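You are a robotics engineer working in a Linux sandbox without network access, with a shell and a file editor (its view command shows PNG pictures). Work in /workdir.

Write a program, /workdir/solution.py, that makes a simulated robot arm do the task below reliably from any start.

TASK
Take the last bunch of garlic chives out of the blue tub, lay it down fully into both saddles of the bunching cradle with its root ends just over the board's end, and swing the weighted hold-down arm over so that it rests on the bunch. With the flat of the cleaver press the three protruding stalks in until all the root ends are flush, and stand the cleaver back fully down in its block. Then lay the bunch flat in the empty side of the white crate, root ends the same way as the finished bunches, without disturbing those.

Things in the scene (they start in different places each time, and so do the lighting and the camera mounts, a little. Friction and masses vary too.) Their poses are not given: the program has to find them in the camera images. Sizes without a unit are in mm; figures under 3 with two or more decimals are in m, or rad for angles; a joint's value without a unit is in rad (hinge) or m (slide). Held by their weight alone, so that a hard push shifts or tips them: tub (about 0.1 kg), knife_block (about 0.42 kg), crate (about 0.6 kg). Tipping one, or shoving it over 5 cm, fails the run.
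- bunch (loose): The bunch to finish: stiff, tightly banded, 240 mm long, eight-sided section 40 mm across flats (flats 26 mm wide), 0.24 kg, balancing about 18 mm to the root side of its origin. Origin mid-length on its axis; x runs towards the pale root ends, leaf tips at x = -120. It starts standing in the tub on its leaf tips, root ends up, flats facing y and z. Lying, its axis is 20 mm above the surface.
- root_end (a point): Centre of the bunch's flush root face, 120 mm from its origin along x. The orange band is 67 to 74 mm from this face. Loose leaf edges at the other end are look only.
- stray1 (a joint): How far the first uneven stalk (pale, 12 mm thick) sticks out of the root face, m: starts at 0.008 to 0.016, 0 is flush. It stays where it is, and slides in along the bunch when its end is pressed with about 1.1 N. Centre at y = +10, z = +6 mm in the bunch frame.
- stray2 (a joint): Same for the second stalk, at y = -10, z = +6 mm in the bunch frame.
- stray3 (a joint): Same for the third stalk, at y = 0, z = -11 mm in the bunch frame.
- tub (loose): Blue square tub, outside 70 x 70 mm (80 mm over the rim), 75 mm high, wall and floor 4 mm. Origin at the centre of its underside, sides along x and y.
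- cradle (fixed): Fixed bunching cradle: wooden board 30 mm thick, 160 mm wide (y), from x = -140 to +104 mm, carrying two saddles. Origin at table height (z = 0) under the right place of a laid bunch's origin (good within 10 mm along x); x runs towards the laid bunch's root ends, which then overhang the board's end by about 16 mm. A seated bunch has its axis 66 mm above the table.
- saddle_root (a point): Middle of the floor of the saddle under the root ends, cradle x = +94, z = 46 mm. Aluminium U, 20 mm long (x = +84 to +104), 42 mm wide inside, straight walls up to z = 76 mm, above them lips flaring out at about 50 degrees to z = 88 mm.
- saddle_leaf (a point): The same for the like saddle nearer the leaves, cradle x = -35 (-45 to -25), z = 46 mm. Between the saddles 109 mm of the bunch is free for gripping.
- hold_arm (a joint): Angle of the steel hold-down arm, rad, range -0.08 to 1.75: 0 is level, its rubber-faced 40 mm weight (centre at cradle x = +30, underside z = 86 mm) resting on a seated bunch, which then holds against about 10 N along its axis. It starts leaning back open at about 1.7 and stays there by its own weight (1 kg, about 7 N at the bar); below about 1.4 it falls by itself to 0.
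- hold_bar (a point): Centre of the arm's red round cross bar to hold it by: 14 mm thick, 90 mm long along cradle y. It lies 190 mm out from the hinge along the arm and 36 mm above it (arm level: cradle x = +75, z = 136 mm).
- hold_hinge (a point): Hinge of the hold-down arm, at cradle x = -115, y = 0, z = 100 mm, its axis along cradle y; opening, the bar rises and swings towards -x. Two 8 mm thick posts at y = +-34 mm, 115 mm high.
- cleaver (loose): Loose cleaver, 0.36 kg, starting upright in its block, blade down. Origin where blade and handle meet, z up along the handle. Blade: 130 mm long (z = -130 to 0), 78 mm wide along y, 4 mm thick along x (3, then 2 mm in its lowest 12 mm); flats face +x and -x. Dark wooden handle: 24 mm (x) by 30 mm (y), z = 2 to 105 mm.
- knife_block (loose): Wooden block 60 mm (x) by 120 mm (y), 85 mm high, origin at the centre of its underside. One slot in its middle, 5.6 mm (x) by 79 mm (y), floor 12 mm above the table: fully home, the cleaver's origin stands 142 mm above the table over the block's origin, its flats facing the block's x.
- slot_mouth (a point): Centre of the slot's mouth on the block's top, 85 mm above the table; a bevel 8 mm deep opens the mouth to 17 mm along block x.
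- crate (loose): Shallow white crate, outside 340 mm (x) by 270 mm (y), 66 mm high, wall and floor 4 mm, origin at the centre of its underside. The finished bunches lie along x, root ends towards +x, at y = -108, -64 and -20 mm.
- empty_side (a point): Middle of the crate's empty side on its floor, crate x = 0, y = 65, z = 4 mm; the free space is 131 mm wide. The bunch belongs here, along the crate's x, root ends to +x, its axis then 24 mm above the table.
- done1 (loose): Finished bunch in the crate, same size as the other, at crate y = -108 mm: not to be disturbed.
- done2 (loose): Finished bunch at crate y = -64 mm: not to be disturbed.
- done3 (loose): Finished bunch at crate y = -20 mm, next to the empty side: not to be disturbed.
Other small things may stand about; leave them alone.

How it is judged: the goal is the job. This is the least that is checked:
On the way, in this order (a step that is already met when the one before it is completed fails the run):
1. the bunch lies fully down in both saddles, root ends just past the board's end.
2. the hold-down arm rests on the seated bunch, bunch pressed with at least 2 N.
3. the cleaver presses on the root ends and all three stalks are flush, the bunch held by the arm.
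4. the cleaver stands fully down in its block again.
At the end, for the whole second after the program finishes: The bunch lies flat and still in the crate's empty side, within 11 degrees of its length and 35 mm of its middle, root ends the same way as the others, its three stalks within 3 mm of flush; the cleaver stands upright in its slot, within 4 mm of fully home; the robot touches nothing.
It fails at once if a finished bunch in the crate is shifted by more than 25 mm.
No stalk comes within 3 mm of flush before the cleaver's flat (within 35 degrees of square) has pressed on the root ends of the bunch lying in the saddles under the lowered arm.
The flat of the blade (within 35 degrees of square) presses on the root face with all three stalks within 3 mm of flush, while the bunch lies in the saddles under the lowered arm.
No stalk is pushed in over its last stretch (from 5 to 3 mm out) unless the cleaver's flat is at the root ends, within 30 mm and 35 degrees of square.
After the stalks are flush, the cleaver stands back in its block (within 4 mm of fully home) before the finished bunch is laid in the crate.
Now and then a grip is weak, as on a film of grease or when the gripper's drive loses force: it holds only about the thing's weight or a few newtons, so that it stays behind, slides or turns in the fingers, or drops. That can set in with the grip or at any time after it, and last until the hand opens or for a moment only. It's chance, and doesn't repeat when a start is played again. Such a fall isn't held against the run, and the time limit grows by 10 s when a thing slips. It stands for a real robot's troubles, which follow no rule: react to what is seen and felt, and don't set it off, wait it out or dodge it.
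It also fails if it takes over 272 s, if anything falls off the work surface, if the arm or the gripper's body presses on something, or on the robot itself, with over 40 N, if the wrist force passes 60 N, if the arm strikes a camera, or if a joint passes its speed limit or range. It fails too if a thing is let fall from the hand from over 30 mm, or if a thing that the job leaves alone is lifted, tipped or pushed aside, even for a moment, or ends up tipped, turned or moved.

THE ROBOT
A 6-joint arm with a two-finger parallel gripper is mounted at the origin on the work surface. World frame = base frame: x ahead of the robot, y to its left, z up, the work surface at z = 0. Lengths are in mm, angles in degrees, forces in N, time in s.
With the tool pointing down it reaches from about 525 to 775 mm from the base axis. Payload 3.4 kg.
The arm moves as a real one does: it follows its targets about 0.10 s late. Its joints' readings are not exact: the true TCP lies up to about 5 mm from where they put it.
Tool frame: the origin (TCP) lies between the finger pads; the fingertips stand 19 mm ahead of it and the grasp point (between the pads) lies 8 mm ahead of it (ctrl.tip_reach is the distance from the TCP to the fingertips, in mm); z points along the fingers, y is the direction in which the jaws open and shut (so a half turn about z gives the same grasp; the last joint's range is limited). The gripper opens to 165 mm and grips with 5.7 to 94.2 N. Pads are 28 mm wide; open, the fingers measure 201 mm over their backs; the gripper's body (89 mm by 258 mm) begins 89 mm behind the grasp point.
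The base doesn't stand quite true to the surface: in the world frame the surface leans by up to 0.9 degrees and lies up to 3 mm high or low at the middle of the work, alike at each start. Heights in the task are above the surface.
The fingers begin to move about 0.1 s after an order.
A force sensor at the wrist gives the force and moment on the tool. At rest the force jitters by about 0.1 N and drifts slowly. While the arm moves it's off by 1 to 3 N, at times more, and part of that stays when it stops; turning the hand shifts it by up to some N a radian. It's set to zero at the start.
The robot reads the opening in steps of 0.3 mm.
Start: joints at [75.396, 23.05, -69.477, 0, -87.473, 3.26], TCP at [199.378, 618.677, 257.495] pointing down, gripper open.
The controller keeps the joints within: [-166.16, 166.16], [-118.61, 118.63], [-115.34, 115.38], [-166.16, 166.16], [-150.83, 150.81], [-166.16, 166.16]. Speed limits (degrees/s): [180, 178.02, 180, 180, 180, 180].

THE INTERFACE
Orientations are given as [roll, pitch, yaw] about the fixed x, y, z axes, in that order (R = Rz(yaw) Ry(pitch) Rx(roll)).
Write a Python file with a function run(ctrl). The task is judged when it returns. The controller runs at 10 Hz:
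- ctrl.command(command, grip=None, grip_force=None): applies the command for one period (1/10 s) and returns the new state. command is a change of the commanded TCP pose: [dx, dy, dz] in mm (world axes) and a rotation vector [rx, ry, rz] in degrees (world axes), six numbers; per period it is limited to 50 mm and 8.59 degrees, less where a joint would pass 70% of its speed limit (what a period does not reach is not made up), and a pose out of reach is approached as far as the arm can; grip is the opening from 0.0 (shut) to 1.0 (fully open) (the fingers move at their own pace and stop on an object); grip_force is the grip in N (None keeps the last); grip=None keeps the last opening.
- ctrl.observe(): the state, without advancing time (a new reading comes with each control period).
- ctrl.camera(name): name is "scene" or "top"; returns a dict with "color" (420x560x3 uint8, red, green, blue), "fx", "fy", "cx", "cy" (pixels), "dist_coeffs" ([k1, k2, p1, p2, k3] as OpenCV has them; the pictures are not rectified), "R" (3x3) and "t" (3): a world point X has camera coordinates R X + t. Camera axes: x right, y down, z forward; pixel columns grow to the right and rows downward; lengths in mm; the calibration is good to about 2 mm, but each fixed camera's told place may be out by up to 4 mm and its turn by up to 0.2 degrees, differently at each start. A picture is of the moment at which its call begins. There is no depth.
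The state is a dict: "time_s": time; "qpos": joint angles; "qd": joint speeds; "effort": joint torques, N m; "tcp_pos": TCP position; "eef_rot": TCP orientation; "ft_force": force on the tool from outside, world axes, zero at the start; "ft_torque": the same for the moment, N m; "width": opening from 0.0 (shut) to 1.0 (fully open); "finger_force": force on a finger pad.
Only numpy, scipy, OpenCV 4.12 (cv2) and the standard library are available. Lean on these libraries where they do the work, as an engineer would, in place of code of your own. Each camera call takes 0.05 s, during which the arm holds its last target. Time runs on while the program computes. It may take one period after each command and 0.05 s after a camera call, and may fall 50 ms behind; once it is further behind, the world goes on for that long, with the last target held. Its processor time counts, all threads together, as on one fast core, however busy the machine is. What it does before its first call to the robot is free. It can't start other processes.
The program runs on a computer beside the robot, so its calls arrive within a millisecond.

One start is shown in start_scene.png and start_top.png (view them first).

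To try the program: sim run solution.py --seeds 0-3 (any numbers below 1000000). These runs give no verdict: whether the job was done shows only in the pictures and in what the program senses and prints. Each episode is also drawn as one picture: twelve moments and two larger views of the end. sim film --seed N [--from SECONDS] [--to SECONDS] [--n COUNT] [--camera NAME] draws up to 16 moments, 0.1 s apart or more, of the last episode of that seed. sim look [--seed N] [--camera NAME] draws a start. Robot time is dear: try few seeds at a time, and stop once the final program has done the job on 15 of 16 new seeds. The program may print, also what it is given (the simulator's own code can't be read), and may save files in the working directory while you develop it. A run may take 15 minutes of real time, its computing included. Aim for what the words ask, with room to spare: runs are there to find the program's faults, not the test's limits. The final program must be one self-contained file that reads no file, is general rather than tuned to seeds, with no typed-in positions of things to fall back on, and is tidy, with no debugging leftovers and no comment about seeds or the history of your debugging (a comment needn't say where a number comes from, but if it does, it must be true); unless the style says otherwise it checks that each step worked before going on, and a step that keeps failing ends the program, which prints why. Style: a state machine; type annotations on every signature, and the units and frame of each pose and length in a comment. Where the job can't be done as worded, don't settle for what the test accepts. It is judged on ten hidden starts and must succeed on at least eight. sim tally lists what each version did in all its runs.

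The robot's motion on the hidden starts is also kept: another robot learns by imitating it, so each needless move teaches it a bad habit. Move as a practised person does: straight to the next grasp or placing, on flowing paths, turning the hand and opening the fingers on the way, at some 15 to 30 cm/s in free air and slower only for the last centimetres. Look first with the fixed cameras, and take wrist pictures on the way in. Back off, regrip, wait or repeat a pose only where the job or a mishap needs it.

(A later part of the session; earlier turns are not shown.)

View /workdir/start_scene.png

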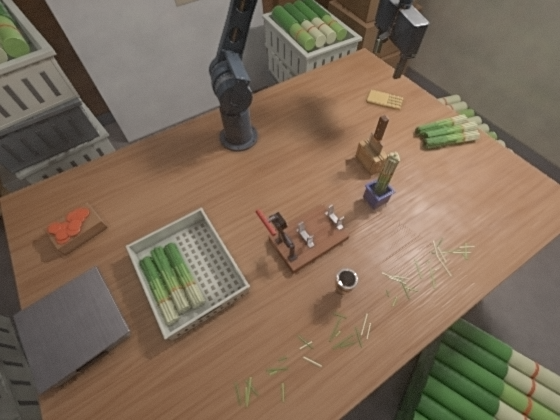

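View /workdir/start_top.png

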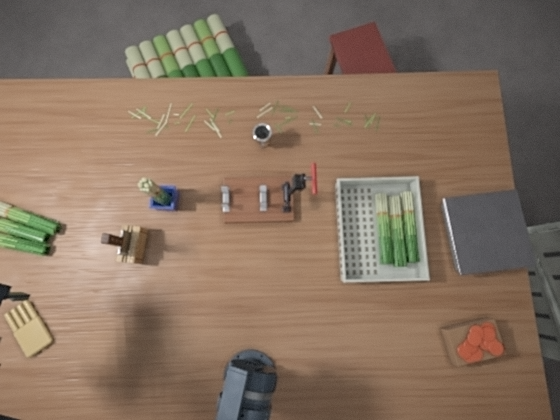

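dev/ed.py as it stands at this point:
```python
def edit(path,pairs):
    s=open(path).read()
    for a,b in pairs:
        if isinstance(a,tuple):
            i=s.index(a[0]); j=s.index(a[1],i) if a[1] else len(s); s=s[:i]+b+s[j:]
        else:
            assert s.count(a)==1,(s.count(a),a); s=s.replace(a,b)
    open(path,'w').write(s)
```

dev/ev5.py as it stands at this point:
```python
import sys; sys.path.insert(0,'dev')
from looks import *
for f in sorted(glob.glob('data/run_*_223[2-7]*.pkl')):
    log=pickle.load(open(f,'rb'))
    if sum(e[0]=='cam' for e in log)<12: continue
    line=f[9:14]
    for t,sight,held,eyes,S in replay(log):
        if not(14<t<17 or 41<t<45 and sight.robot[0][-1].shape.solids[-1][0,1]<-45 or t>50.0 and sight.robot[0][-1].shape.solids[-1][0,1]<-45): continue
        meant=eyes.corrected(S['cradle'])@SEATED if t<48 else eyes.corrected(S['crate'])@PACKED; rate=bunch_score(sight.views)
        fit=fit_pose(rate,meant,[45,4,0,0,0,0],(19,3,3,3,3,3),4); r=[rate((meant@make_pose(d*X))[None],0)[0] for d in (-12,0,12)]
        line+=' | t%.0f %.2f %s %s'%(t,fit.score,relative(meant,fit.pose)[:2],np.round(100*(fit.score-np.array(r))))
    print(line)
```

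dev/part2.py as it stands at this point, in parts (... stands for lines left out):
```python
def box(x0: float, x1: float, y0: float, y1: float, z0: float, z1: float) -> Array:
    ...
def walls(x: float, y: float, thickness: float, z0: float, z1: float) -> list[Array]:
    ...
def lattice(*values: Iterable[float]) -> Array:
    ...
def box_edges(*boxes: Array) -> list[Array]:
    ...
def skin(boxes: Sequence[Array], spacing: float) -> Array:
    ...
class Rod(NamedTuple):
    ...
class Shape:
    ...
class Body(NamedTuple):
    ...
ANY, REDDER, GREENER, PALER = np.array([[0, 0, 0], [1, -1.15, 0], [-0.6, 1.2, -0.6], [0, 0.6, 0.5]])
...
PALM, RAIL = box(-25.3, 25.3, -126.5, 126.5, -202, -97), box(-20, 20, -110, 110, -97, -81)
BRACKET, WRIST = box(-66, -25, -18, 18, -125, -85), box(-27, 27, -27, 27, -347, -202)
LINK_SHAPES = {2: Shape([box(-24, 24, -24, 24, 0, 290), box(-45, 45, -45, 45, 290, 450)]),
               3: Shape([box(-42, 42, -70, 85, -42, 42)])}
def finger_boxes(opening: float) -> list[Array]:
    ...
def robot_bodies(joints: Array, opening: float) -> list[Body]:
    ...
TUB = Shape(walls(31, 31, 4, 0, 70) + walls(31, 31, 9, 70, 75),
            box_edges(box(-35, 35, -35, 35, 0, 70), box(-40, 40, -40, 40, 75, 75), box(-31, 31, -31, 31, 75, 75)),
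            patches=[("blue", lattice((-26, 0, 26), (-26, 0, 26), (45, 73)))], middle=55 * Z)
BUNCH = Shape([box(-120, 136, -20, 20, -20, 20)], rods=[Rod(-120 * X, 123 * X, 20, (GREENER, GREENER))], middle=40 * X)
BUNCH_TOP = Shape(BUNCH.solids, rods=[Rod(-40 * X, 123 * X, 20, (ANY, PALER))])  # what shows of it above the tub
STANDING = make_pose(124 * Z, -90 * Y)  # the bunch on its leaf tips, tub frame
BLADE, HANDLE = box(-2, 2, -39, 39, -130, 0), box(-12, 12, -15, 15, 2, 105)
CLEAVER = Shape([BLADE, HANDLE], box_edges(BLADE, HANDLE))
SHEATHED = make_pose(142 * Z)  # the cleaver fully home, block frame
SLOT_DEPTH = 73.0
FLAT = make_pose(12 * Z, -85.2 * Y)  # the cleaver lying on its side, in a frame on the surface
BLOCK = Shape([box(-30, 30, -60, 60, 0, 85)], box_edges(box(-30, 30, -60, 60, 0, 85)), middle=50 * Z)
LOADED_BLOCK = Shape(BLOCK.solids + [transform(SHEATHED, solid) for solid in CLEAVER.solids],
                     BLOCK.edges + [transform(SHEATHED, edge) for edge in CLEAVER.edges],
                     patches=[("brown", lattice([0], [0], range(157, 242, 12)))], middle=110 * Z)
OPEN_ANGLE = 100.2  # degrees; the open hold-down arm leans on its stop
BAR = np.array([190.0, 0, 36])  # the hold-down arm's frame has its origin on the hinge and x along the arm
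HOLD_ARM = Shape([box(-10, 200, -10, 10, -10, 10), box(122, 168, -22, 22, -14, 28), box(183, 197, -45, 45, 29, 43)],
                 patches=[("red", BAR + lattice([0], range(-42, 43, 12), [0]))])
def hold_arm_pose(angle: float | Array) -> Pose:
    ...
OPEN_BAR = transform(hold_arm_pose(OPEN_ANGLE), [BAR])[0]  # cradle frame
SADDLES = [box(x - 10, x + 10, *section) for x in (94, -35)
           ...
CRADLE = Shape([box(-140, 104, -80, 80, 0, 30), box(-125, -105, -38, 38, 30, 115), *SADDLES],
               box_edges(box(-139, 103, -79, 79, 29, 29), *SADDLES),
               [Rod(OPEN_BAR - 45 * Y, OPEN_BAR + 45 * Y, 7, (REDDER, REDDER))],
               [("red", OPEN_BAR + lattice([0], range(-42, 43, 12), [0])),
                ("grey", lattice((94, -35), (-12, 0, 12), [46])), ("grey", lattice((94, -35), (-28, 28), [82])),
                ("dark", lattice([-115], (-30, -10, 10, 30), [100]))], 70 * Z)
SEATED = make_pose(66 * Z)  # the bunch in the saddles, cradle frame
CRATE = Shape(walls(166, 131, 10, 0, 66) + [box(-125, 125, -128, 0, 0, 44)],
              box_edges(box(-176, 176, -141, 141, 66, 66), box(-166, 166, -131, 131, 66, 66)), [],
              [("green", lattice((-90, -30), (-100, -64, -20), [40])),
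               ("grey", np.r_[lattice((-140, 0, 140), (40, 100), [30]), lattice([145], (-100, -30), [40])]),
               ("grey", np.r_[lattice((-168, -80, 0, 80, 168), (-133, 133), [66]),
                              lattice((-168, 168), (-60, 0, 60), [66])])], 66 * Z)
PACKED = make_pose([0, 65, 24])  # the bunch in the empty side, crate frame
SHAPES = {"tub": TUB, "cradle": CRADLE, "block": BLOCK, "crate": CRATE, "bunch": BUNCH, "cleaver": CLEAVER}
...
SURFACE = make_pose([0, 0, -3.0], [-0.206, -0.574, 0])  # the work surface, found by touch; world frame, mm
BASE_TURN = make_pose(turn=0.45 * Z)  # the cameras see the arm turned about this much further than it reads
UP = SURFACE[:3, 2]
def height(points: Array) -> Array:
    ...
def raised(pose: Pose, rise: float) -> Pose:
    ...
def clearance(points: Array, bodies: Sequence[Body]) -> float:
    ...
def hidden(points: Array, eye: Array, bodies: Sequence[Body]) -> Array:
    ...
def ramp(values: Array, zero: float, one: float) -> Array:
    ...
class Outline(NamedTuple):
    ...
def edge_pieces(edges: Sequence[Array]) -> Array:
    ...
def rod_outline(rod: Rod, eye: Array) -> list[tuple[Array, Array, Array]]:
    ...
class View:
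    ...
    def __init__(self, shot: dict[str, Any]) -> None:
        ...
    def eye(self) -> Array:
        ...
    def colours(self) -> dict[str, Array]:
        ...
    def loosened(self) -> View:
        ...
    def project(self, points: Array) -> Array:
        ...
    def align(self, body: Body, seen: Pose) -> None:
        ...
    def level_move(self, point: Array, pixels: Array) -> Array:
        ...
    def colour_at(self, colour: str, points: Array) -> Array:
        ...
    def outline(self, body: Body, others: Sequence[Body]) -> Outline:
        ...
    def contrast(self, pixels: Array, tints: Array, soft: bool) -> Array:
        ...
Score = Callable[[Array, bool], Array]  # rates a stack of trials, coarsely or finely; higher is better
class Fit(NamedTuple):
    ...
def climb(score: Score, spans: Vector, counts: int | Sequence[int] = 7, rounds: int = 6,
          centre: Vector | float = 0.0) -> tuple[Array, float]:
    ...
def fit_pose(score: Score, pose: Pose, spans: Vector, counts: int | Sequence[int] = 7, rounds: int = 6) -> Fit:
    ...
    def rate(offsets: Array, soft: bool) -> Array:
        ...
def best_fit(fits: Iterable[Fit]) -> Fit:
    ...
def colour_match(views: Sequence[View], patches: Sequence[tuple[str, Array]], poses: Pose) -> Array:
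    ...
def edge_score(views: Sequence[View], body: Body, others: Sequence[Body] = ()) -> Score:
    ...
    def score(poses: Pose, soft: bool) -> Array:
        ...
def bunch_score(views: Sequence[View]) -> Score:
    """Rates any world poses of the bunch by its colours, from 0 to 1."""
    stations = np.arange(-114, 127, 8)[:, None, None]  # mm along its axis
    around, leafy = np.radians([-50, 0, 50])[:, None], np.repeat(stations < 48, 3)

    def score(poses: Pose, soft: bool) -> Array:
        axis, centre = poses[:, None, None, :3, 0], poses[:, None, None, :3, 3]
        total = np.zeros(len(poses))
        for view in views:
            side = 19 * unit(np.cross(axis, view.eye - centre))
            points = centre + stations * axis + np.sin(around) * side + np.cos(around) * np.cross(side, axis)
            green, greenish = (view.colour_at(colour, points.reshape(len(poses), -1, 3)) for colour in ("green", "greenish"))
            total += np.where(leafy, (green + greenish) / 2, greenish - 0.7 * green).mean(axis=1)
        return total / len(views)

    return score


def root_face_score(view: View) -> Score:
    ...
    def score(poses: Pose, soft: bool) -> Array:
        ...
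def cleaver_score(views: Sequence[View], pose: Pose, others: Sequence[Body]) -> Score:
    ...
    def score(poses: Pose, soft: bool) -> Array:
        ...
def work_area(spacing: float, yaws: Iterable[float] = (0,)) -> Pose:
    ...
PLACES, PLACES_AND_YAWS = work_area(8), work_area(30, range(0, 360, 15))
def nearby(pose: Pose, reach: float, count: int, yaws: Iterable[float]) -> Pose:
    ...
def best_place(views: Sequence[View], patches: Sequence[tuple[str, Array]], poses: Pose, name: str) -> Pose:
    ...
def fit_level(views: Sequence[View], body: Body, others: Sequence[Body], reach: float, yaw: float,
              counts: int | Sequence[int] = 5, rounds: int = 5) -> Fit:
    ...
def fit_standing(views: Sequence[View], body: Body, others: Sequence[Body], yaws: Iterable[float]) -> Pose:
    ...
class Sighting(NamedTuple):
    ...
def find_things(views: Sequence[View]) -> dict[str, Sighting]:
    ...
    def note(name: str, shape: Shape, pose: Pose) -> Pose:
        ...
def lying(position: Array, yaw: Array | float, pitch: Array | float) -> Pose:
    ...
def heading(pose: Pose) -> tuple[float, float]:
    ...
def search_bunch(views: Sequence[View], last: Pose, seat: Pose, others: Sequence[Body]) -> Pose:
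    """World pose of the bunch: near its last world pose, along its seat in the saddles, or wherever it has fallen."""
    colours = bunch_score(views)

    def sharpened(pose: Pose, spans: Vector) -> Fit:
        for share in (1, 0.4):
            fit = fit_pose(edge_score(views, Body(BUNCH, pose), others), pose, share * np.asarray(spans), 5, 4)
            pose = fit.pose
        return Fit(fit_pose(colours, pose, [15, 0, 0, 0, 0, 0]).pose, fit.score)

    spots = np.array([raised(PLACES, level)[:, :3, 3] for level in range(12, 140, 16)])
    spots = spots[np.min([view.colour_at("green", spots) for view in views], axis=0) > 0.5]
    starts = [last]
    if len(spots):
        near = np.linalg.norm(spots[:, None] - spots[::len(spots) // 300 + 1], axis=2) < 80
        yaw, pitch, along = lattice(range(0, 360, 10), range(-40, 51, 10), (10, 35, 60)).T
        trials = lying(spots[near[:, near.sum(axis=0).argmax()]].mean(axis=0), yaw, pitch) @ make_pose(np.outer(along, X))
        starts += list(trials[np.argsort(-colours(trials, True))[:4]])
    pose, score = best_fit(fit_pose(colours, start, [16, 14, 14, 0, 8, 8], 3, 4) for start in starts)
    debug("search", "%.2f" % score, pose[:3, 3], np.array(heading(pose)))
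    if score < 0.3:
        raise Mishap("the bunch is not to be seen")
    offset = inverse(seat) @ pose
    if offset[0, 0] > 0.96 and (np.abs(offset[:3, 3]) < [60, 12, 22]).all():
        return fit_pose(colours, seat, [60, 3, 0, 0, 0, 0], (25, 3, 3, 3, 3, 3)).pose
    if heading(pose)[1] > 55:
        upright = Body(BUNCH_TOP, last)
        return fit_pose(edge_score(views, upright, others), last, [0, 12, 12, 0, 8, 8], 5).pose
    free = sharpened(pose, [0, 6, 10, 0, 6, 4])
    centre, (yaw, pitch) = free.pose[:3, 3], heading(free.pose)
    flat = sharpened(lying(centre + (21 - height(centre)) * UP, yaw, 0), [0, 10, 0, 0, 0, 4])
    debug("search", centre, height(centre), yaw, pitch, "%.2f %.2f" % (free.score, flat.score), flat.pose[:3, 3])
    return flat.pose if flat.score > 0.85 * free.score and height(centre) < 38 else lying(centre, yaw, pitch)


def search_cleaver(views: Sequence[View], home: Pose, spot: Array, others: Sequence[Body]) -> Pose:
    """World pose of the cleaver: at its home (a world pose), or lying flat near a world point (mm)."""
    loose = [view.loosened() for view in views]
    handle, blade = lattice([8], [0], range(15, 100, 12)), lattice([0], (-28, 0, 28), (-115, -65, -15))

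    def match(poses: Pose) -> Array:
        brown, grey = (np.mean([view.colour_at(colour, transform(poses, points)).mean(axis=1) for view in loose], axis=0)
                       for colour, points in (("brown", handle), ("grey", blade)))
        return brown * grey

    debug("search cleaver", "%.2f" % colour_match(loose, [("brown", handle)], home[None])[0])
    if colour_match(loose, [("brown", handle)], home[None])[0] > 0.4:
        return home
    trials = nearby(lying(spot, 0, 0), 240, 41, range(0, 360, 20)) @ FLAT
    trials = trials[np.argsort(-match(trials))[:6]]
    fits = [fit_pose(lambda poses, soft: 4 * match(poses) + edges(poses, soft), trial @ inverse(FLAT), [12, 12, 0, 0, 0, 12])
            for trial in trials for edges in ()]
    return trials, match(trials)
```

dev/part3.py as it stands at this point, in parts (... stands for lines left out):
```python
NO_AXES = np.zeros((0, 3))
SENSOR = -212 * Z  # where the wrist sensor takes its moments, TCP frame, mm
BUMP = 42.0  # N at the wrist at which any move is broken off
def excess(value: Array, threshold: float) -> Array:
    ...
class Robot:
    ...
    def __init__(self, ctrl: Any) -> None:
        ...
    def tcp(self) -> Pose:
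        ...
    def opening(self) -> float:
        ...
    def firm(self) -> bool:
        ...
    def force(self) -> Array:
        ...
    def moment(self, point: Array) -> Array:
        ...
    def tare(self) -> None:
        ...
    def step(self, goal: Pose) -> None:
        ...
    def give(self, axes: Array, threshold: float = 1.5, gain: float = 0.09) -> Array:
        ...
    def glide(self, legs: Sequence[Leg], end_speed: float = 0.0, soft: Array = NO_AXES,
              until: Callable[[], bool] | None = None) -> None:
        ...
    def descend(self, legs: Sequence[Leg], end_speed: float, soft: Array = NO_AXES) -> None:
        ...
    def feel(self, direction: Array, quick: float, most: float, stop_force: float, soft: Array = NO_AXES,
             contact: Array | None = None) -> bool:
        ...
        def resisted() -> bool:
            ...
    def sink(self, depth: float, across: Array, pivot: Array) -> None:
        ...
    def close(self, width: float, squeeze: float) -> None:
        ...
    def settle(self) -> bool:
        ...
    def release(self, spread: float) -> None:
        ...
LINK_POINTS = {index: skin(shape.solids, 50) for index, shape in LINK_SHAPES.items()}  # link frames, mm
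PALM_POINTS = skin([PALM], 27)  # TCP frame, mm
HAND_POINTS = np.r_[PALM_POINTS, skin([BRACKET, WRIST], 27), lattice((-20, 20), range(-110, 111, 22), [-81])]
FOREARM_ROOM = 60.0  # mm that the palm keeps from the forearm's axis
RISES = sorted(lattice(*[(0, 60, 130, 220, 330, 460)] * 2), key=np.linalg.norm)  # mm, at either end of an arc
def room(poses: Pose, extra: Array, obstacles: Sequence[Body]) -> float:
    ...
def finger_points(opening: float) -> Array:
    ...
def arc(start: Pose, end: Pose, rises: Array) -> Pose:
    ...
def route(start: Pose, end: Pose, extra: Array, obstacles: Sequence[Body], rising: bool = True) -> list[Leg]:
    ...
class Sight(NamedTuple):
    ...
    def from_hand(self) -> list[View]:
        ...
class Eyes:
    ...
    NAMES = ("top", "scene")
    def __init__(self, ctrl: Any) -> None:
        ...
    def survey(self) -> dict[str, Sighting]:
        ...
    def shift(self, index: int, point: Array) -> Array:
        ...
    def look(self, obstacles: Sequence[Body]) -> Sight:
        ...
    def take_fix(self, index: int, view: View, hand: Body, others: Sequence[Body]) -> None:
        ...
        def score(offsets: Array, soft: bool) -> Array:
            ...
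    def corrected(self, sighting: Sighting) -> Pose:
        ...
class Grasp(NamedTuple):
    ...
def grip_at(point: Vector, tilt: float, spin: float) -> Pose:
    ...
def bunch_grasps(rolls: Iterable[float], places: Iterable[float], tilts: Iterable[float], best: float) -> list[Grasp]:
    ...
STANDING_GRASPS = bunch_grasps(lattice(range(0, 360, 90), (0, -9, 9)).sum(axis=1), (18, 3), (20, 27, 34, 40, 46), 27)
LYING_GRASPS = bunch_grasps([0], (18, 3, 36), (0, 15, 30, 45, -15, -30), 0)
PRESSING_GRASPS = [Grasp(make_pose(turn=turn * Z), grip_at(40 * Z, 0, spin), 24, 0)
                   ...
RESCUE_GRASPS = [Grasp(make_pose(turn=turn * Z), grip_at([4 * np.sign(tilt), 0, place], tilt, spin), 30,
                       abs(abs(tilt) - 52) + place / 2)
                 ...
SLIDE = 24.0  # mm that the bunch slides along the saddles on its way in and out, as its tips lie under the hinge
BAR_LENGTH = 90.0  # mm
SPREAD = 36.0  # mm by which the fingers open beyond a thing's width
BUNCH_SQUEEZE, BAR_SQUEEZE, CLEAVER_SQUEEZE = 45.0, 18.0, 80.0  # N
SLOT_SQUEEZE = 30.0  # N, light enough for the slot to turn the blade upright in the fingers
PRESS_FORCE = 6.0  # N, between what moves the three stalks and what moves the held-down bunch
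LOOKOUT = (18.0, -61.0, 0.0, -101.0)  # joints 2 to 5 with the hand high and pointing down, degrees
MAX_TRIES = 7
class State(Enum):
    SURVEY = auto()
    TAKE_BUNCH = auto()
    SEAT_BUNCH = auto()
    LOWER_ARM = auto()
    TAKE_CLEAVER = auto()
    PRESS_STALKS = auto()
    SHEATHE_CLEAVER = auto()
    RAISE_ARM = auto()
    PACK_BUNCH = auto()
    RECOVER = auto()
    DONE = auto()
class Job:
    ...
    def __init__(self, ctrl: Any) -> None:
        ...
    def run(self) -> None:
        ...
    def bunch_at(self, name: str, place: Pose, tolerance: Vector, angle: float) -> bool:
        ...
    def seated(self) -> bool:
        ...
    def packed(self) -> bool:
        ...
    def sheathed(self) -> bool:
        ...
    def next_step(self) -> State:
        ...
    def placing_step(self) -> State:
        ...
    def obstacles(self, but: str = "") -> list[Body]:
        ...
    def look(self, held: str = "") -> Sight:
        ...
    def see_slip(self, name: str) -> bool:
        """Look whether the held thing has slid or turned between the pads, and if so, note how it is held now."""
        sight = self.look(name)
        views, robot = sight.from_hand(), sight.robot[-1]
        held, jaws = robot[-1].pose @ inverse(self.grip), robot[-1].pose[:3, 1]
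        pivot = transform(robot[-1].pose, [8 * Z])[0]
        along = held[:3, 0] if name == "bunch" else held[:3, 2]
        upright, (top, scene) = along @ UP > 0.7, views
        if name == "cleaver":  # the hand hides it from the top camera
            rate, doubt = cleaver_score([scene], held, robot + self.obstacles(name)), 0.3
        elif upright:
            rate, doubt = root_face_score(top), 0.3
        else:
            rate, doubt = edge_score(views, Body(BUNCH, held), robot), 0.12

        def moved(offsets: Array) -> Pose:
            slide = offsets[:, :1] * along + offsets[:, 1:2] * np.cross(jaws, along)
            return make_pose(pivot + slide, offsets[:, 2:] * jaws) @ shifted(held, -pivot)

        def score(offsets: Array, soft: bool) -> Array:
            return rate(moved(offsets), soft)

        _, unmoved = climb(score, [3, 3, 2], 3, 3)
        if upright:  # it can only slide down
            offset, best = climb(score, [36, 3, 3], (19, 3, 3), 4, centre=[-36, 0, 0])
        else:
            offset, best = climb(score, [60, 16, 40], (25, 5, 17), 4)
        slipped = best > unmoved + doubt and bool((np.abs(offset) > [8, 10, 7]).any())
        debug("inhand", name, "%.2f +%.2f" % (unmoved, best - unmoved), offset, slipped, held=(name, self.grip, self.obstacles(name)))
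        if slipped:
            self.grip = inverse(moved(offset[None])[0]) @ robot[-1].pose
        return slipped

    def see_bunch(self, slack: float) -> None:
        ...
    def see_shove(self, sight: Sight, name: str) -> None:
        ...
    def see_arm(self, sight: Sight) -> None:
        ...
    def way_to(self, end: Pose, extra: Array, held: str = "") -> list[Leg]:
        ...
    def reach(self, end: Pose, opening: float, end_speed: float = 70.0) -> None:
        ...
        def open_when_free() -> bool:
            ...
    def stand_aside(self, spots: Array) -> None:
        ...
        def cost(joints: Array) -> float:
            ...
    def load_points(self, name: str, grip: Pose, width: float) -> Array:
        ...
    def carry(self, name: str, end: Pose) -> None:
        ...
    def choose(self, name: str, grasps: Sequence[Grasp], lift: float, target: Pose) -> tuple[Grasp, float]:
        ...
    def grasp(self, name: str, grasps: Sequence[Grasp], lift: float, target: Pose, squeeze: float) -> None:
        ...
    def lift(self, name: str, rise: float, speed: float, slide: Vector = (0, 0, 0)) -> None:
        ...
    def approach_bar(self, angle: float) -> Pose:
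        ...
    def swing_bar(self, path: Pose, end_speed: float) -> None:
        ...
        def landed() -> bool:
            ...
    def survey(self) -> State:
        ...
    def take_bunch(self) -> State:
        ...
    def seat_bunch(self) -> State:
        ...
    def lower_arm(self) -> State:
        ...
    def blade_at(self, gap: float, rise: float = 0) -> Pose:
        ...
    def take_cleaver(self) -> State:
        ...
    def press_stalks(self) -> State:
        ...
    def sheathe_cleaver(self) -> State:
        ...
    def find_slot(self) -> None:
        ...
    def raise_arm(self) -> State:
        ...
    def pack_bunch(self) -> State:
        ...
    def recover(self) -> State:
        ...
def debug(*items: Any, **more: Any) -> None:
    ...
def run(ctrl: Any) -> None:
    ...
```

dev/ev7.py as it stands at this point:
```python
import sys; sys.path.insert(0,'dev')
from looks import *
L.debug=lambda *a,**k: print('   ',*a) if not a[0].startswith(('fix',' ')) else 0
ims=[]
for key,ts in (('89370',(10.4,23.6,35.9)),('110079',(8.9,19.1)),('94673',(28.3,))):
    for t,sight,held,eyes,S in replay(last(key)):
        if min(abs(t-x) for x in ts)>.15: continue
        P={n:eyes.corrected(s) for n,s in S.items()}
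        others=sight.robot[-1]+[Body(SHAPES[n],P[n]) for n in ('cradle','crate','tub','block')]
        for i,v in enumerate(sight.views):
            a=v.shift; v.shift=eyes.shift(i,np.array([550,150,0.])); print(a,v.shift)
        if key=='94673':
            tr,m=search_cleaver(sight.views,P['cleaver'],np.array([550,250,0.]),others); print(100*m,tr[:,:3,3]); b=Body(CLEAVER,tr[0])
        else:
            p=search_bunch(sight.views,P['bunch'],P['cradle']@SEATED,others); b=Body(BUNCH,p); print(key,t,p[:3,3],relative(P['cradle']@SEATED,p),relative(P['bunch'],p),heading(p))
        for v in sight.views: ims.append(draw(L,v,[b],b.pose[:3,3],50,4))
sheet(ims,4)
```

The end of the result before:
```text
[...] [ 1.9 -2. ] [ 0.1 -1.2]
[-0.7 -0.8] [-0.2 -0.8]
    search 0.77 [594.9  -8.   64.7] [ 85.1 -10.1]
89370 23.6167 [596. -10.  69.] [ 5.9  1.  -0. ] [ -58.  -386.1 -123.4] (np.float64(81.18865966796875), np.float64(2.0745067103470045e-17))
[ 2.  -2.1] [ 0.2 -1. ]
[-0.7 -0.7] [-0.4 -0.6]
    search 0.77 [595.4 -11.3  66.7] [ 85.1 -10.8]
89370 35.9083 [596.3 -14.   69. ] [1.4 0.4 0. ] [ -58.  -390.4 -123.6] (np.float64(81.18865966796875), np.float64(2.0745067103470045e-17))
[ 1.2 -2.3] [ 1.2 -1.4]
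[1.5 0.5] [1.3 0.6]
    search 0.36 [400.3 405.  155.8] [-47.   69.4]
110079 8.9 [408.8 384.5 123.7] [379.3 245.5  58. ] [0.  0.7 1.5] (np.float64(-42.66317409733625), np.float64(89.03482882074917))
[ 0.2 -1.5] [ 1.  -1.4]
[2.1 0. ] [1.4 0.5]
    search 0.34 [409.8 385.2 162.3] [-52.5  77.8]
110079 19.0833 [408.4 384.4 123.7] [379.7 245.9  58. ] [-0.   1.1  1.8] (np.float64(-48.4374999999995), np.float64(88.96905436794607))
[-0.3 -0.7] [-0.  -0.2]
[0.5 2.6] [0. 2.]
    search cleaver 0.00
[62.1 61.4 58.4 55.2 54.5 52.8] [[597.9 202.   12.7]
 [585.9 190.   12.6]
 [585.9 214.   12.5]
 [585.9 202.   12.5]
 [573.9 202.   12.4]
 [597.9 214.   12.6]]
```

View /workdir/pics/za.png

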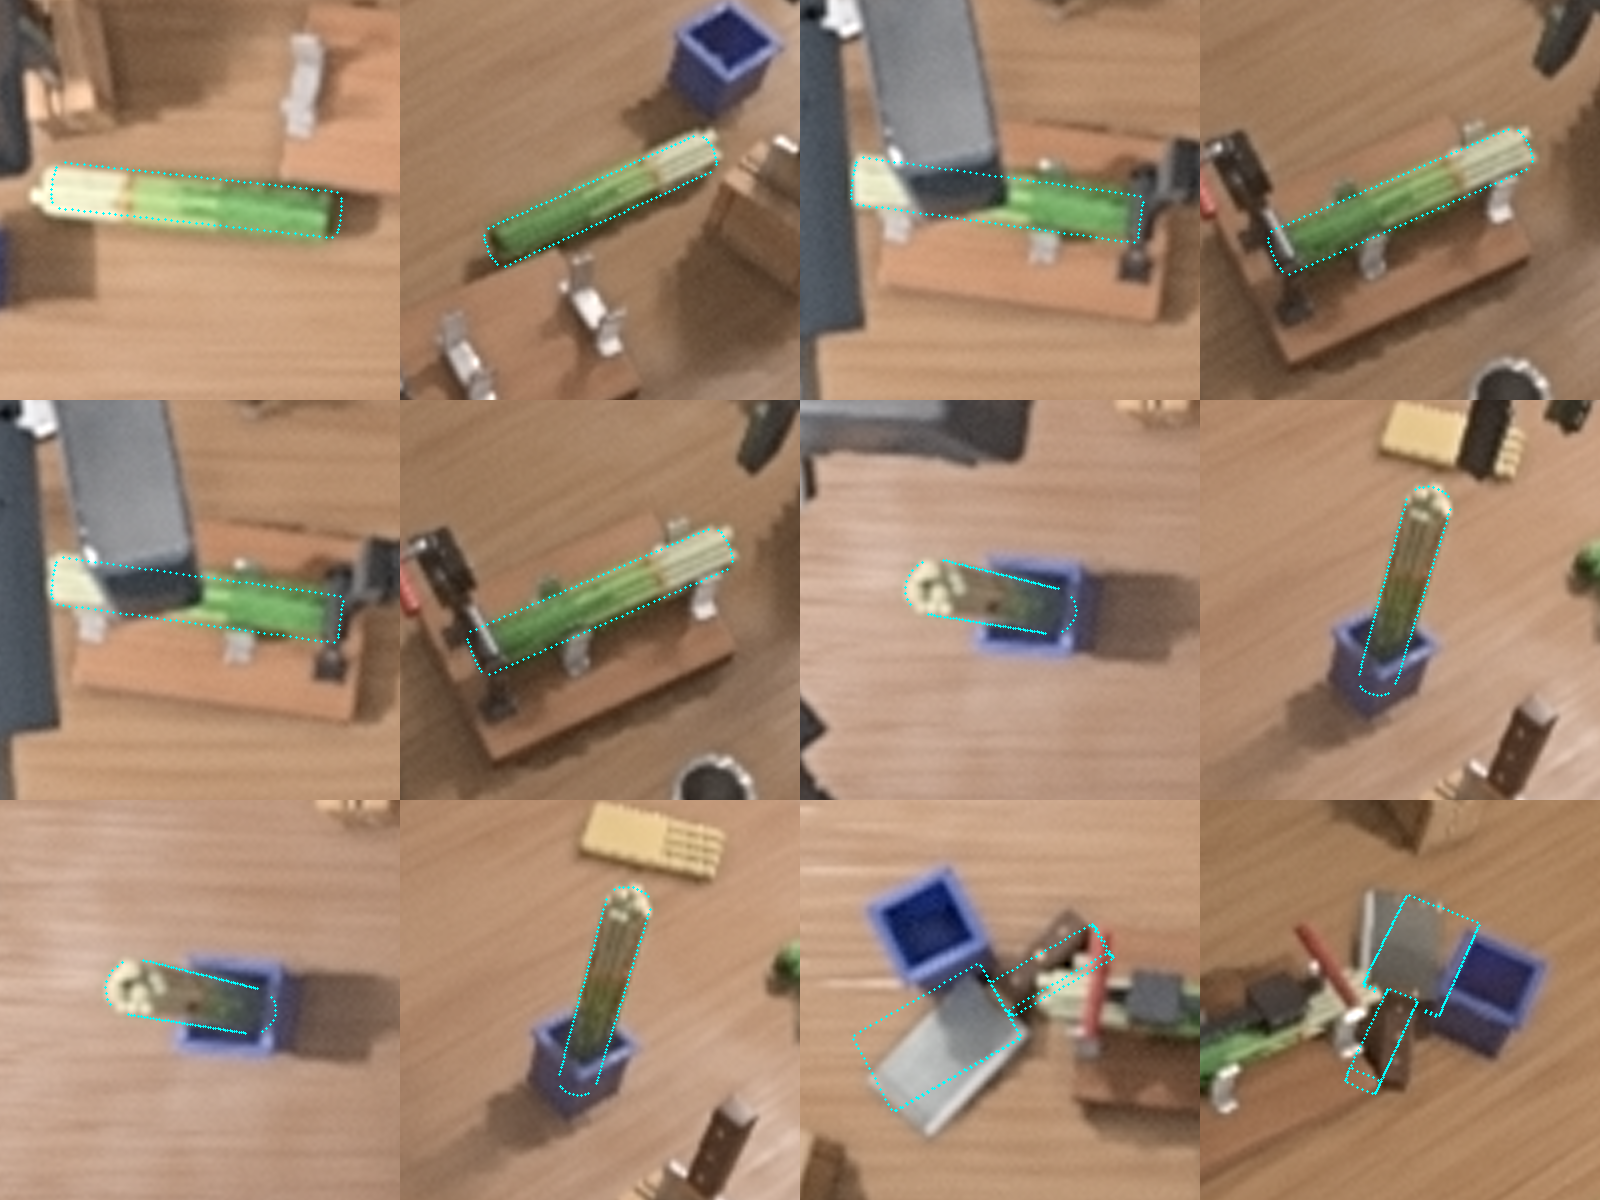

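```bash
cd /workdir; python3 - <<'E'
import sys; sys.path.insert(0,'dev')
from ed import edit
edit('dev/part2.py',[('np.arange(-114, 127, 8)','np.arange(-122, 120, 8)'),
(('    debug("search cleaver"',None),'''    def sharpened(place: Pose) -> Fit:
        edges = edge_score(views, Body(CLEAVER, place @ FLAT), others)
        return fit_pose(lambda places, soft: edges(places @ FLAT, soft) + 3 * match(places @ FLAT), place,
                        [12, 12, 0, 0, 0, 14], 9)

    if colour_match(loose, [("brown", handle)], home[None])[0] > 0.4:
        return home
    places = nearby(lying(spot, 0, 0), 240, 41, range(0, 360, 15))
    matches = match(places @ FLAT)
    debug("search cleaver", "%.2f" % matches.max())
    if matches.max() < 0.3:
        raise Mishap("the cleaver is not to be seen")
    return sharpened(best_fit(map(sharpened, places[np.argsort(-matches)[:3]])).pose).pose @ FLAT
'''),
('''    if score < 0.3:
        raise Mishap("the bunch is''','''    if score < 0.25:
        raise Mishap("the bunch is'''),
])
edit('dev/part3.py',[('''        debug("inhand"''','''        if name == "bunch" and not slipped and best > 2 and abs(offset[0]) > 5:  # its tips show plainly
            slipped, offset = True, offset * [1, 0, 0]
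        debug("inhand"''')])
edit('dev/ev7.py',[("tr,m=search_cleaver(sight.views,P['cleaver'],np.array([550,250,0.]),others); print(100*m,tr[:,:3,3]); b=Body(CLEAVER,tr[0])","b=Body(CLEAVER,search_cleaver(sight.views,P['cleaver'],np.array([550,250,0.]),others))")])
E
cat dev/core.py dev/part2.py dev/part3.py > dev/lib.py; python3 dev/ev7.py; python3 dev/ev5.py
```

View /workdir/pics/za.png

```text
[ 0.8 -1.6] [ 0.1 -1.6]
[ 0.3 -0.9] [-0.1 -1.3]
    search 0.97 [512.6 175.6  21. ] [83.9 -3.8]
    search [511.5 178.4  13. ] 11.538461332334313 84.72067557760018 -3.965529537598022 2.42 2.37 [514.9 175.   22.5]
89370 10.375 [514.9 175.   22.5] [177.7 109.9 -45. ] [-103.  -197.6  -48. ] (np.float64(82.96989432760017), np.float64(-1.7365879592233636e-17))
[ 1.9 -2. ] [ 0.1 -1.2]
[-0.7 -0.8] [-0.2 -0.8]
    search 0.77 [595.   -3.7  63.5] [ 84.9 -10.6]
89370 23.6167 [596.9  -4.8  69. ] [11.2  1.  -0. ] [ -58.  -381.  -124.4] (np.float64(81.18865966796875), np.float64(2.0745067103470045e-17))
[ 2.  -2.1] [ 0.2 -1. ]
[-0.7 -0.7] [-0.4 -0.6]
    search 0.76 [595.6  -4.4  65.9] [ 84.9 -11.8]
89370 35.9083 [597.3  -7.   69. ] [8.5 0.5 0. ] [ -58.  -383.4 -124.9] (np.float64(81.18865966796875), np.float64(2.0745067103470045e-17))
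[ 1.2 -2.3] [ 1.2 -1.4]
[1.5 0.5] [1.3 0.6]
    search 0.40 [407.  385.  132.1] [-93.4  71.9]
110079 8.9 [408.8 384.5 123.7] [379.3 245.5  58. ] [0.  0.7 1.5] (np.float64(-42.66317409733625), np.float64(89.03482882074917))
[ 0.2 -1.5] [ 1.  -1.4]
[2.1 0. ] [1.4 0.5]
    search 0.39 [405.1 388.8 127.3] [-93.4  71.9]
110079 19.0833 [408.4 384.4 123.7] [379.7 245.9  58. ] [-0.   1.1  1.8] (np.float64(-48.4374999999995), np.float64(88.96905436794607))
[-0.3 -0.7] [-0.  -0.2]
[0.5 2.6] [0. 2.]
10012 | t15 0.69 [ 0.7 -0.6] [5. 0. 1.] | t44 0.51 [-10.5  -1. ] [0. 1. 1.] | t53 0.32 [6.6 5. ] [3. 1. 1.]
10239 | t15 0.78 [ 5.  -1.9] [7. 1. 1.] | t44 0.53 [-11.6  -0.4] [0. 1. 1.] | t52 0.31 [2.  7.5] [3. 1. 2.]
11007 | t16 0.73 [ 2.3 -3.1] [7. 1. 2.]
64903 | t16 0.72 [ 4.3 -3.6] [7. 1. 1.] | t44 0.56 [-11.2   3.1] [0. 1. 2.] | t52 0.36 [-5.5 -3.4] [2. 1. 4.]
68751 | t15 0.55 [ 6.9 -1. ] [6. 1. 1.] | t54 0.33 [-2.7 -9. ] [3. 3. 3.]
71759 | t16 0.67 [ 3.8 -5. ] [7. 2. 3.] | t44 0.54 [-4.2 -1.5] [1. 1. 2.] | t52 0.46 [-3.8 -3.4] [3. 1. 4.]
75381 | t15 0.78 [5. 0.] [8. 1. 0.] | t42 0.56 [-8.5  1. ] [1. 0. 2.] | t50 0.30 [-2.6  6.5] [4. 3. 4.]
78686 | t16 0.69 [ 2.7 -2.1] [6. 1. 2.] | t44 0.54 [-5.8  0. ] [-0.  1.  1.] | t52 0.34 [-2.3 -0.6] [1. 0. 2.]
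81043 | t14 0.68 [ 1.2 -0.4] [6. 0. 2.] | t43 0.55 [-5.7 -0. ] [1. 0. 1.] | t52 0.39 [ 0.  -3.4] [2. 1. 3.]
83227 | t15 0.75 [ 4.3 -3. ] [7. 2. 2.] | t43 0.60 [-1.2 -2.5] [1. 1. 2.] | t52 0.37 [-5.  -1.5] [2. 0. 2.]
Traceback (most recent call last):
  File "/workdir/dev/ev7.py", line 13, in <module>
    b=Body(CLEAVER,search_cleaver(sight.views,P['cleaver'],np.array([550,250,0.]),others))
                   ~~~~~~~~~~~~~~^^^^^^^^^^^^^^^^^^^^^^^^^^^^^^^^^^^^^^^^^^^^^^^^^^^^^^^^
  File "/workdir/dev/lib.py", line 739, in search_cleaver
    matches = match(places @ FLAT)
  File "/workdir/dev/lib.py", line 727, in match
    brown, grey = (np.mean([view.colour_at(colour, transform(poses, points)).mean(axis=1) for view in loose], axis=0)
    ^^^^^^^^^^^
  File "/workdir/dev/lib.py", line 727, in <genexpr>
    brown, grey = (np.mean([view.colour_at(colour, transform(poses, points)).mean(axis=1) for view in loose], axis=0)
                            ~~~~~~~~~~~~~~^^^^^^^^^^^^^^^^^^^^^^^^^^^^^^^^^^
  File "/workdir/dev/lib.py", line 461, in colour_at
    return cv2.remap(self.colours[colour], self.project(points).astype(np.float32), None, cv2.INTER_LINEAR)
           ~~~~~~~~~^^^^^^^^^^^^^^^^^^^^^^^^^^^^^^^^^^^^^^^^^^^^^^^^^^^^^^^^^^^^^^^^^^^^^^^^^^^^^^^^^^^^^^^
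cv2.error: OpenCV(4.12.0) /io/opencv/modules/imgproc/src/imgwarp.cpp:1713: error: (-215:Assertion failed) dst.cols < SHRT_MAX && dst.rows < SHRT_MAX && src.cols < SHRT_MAX && src.rows < SHRT_MAX in function 'remap'
```

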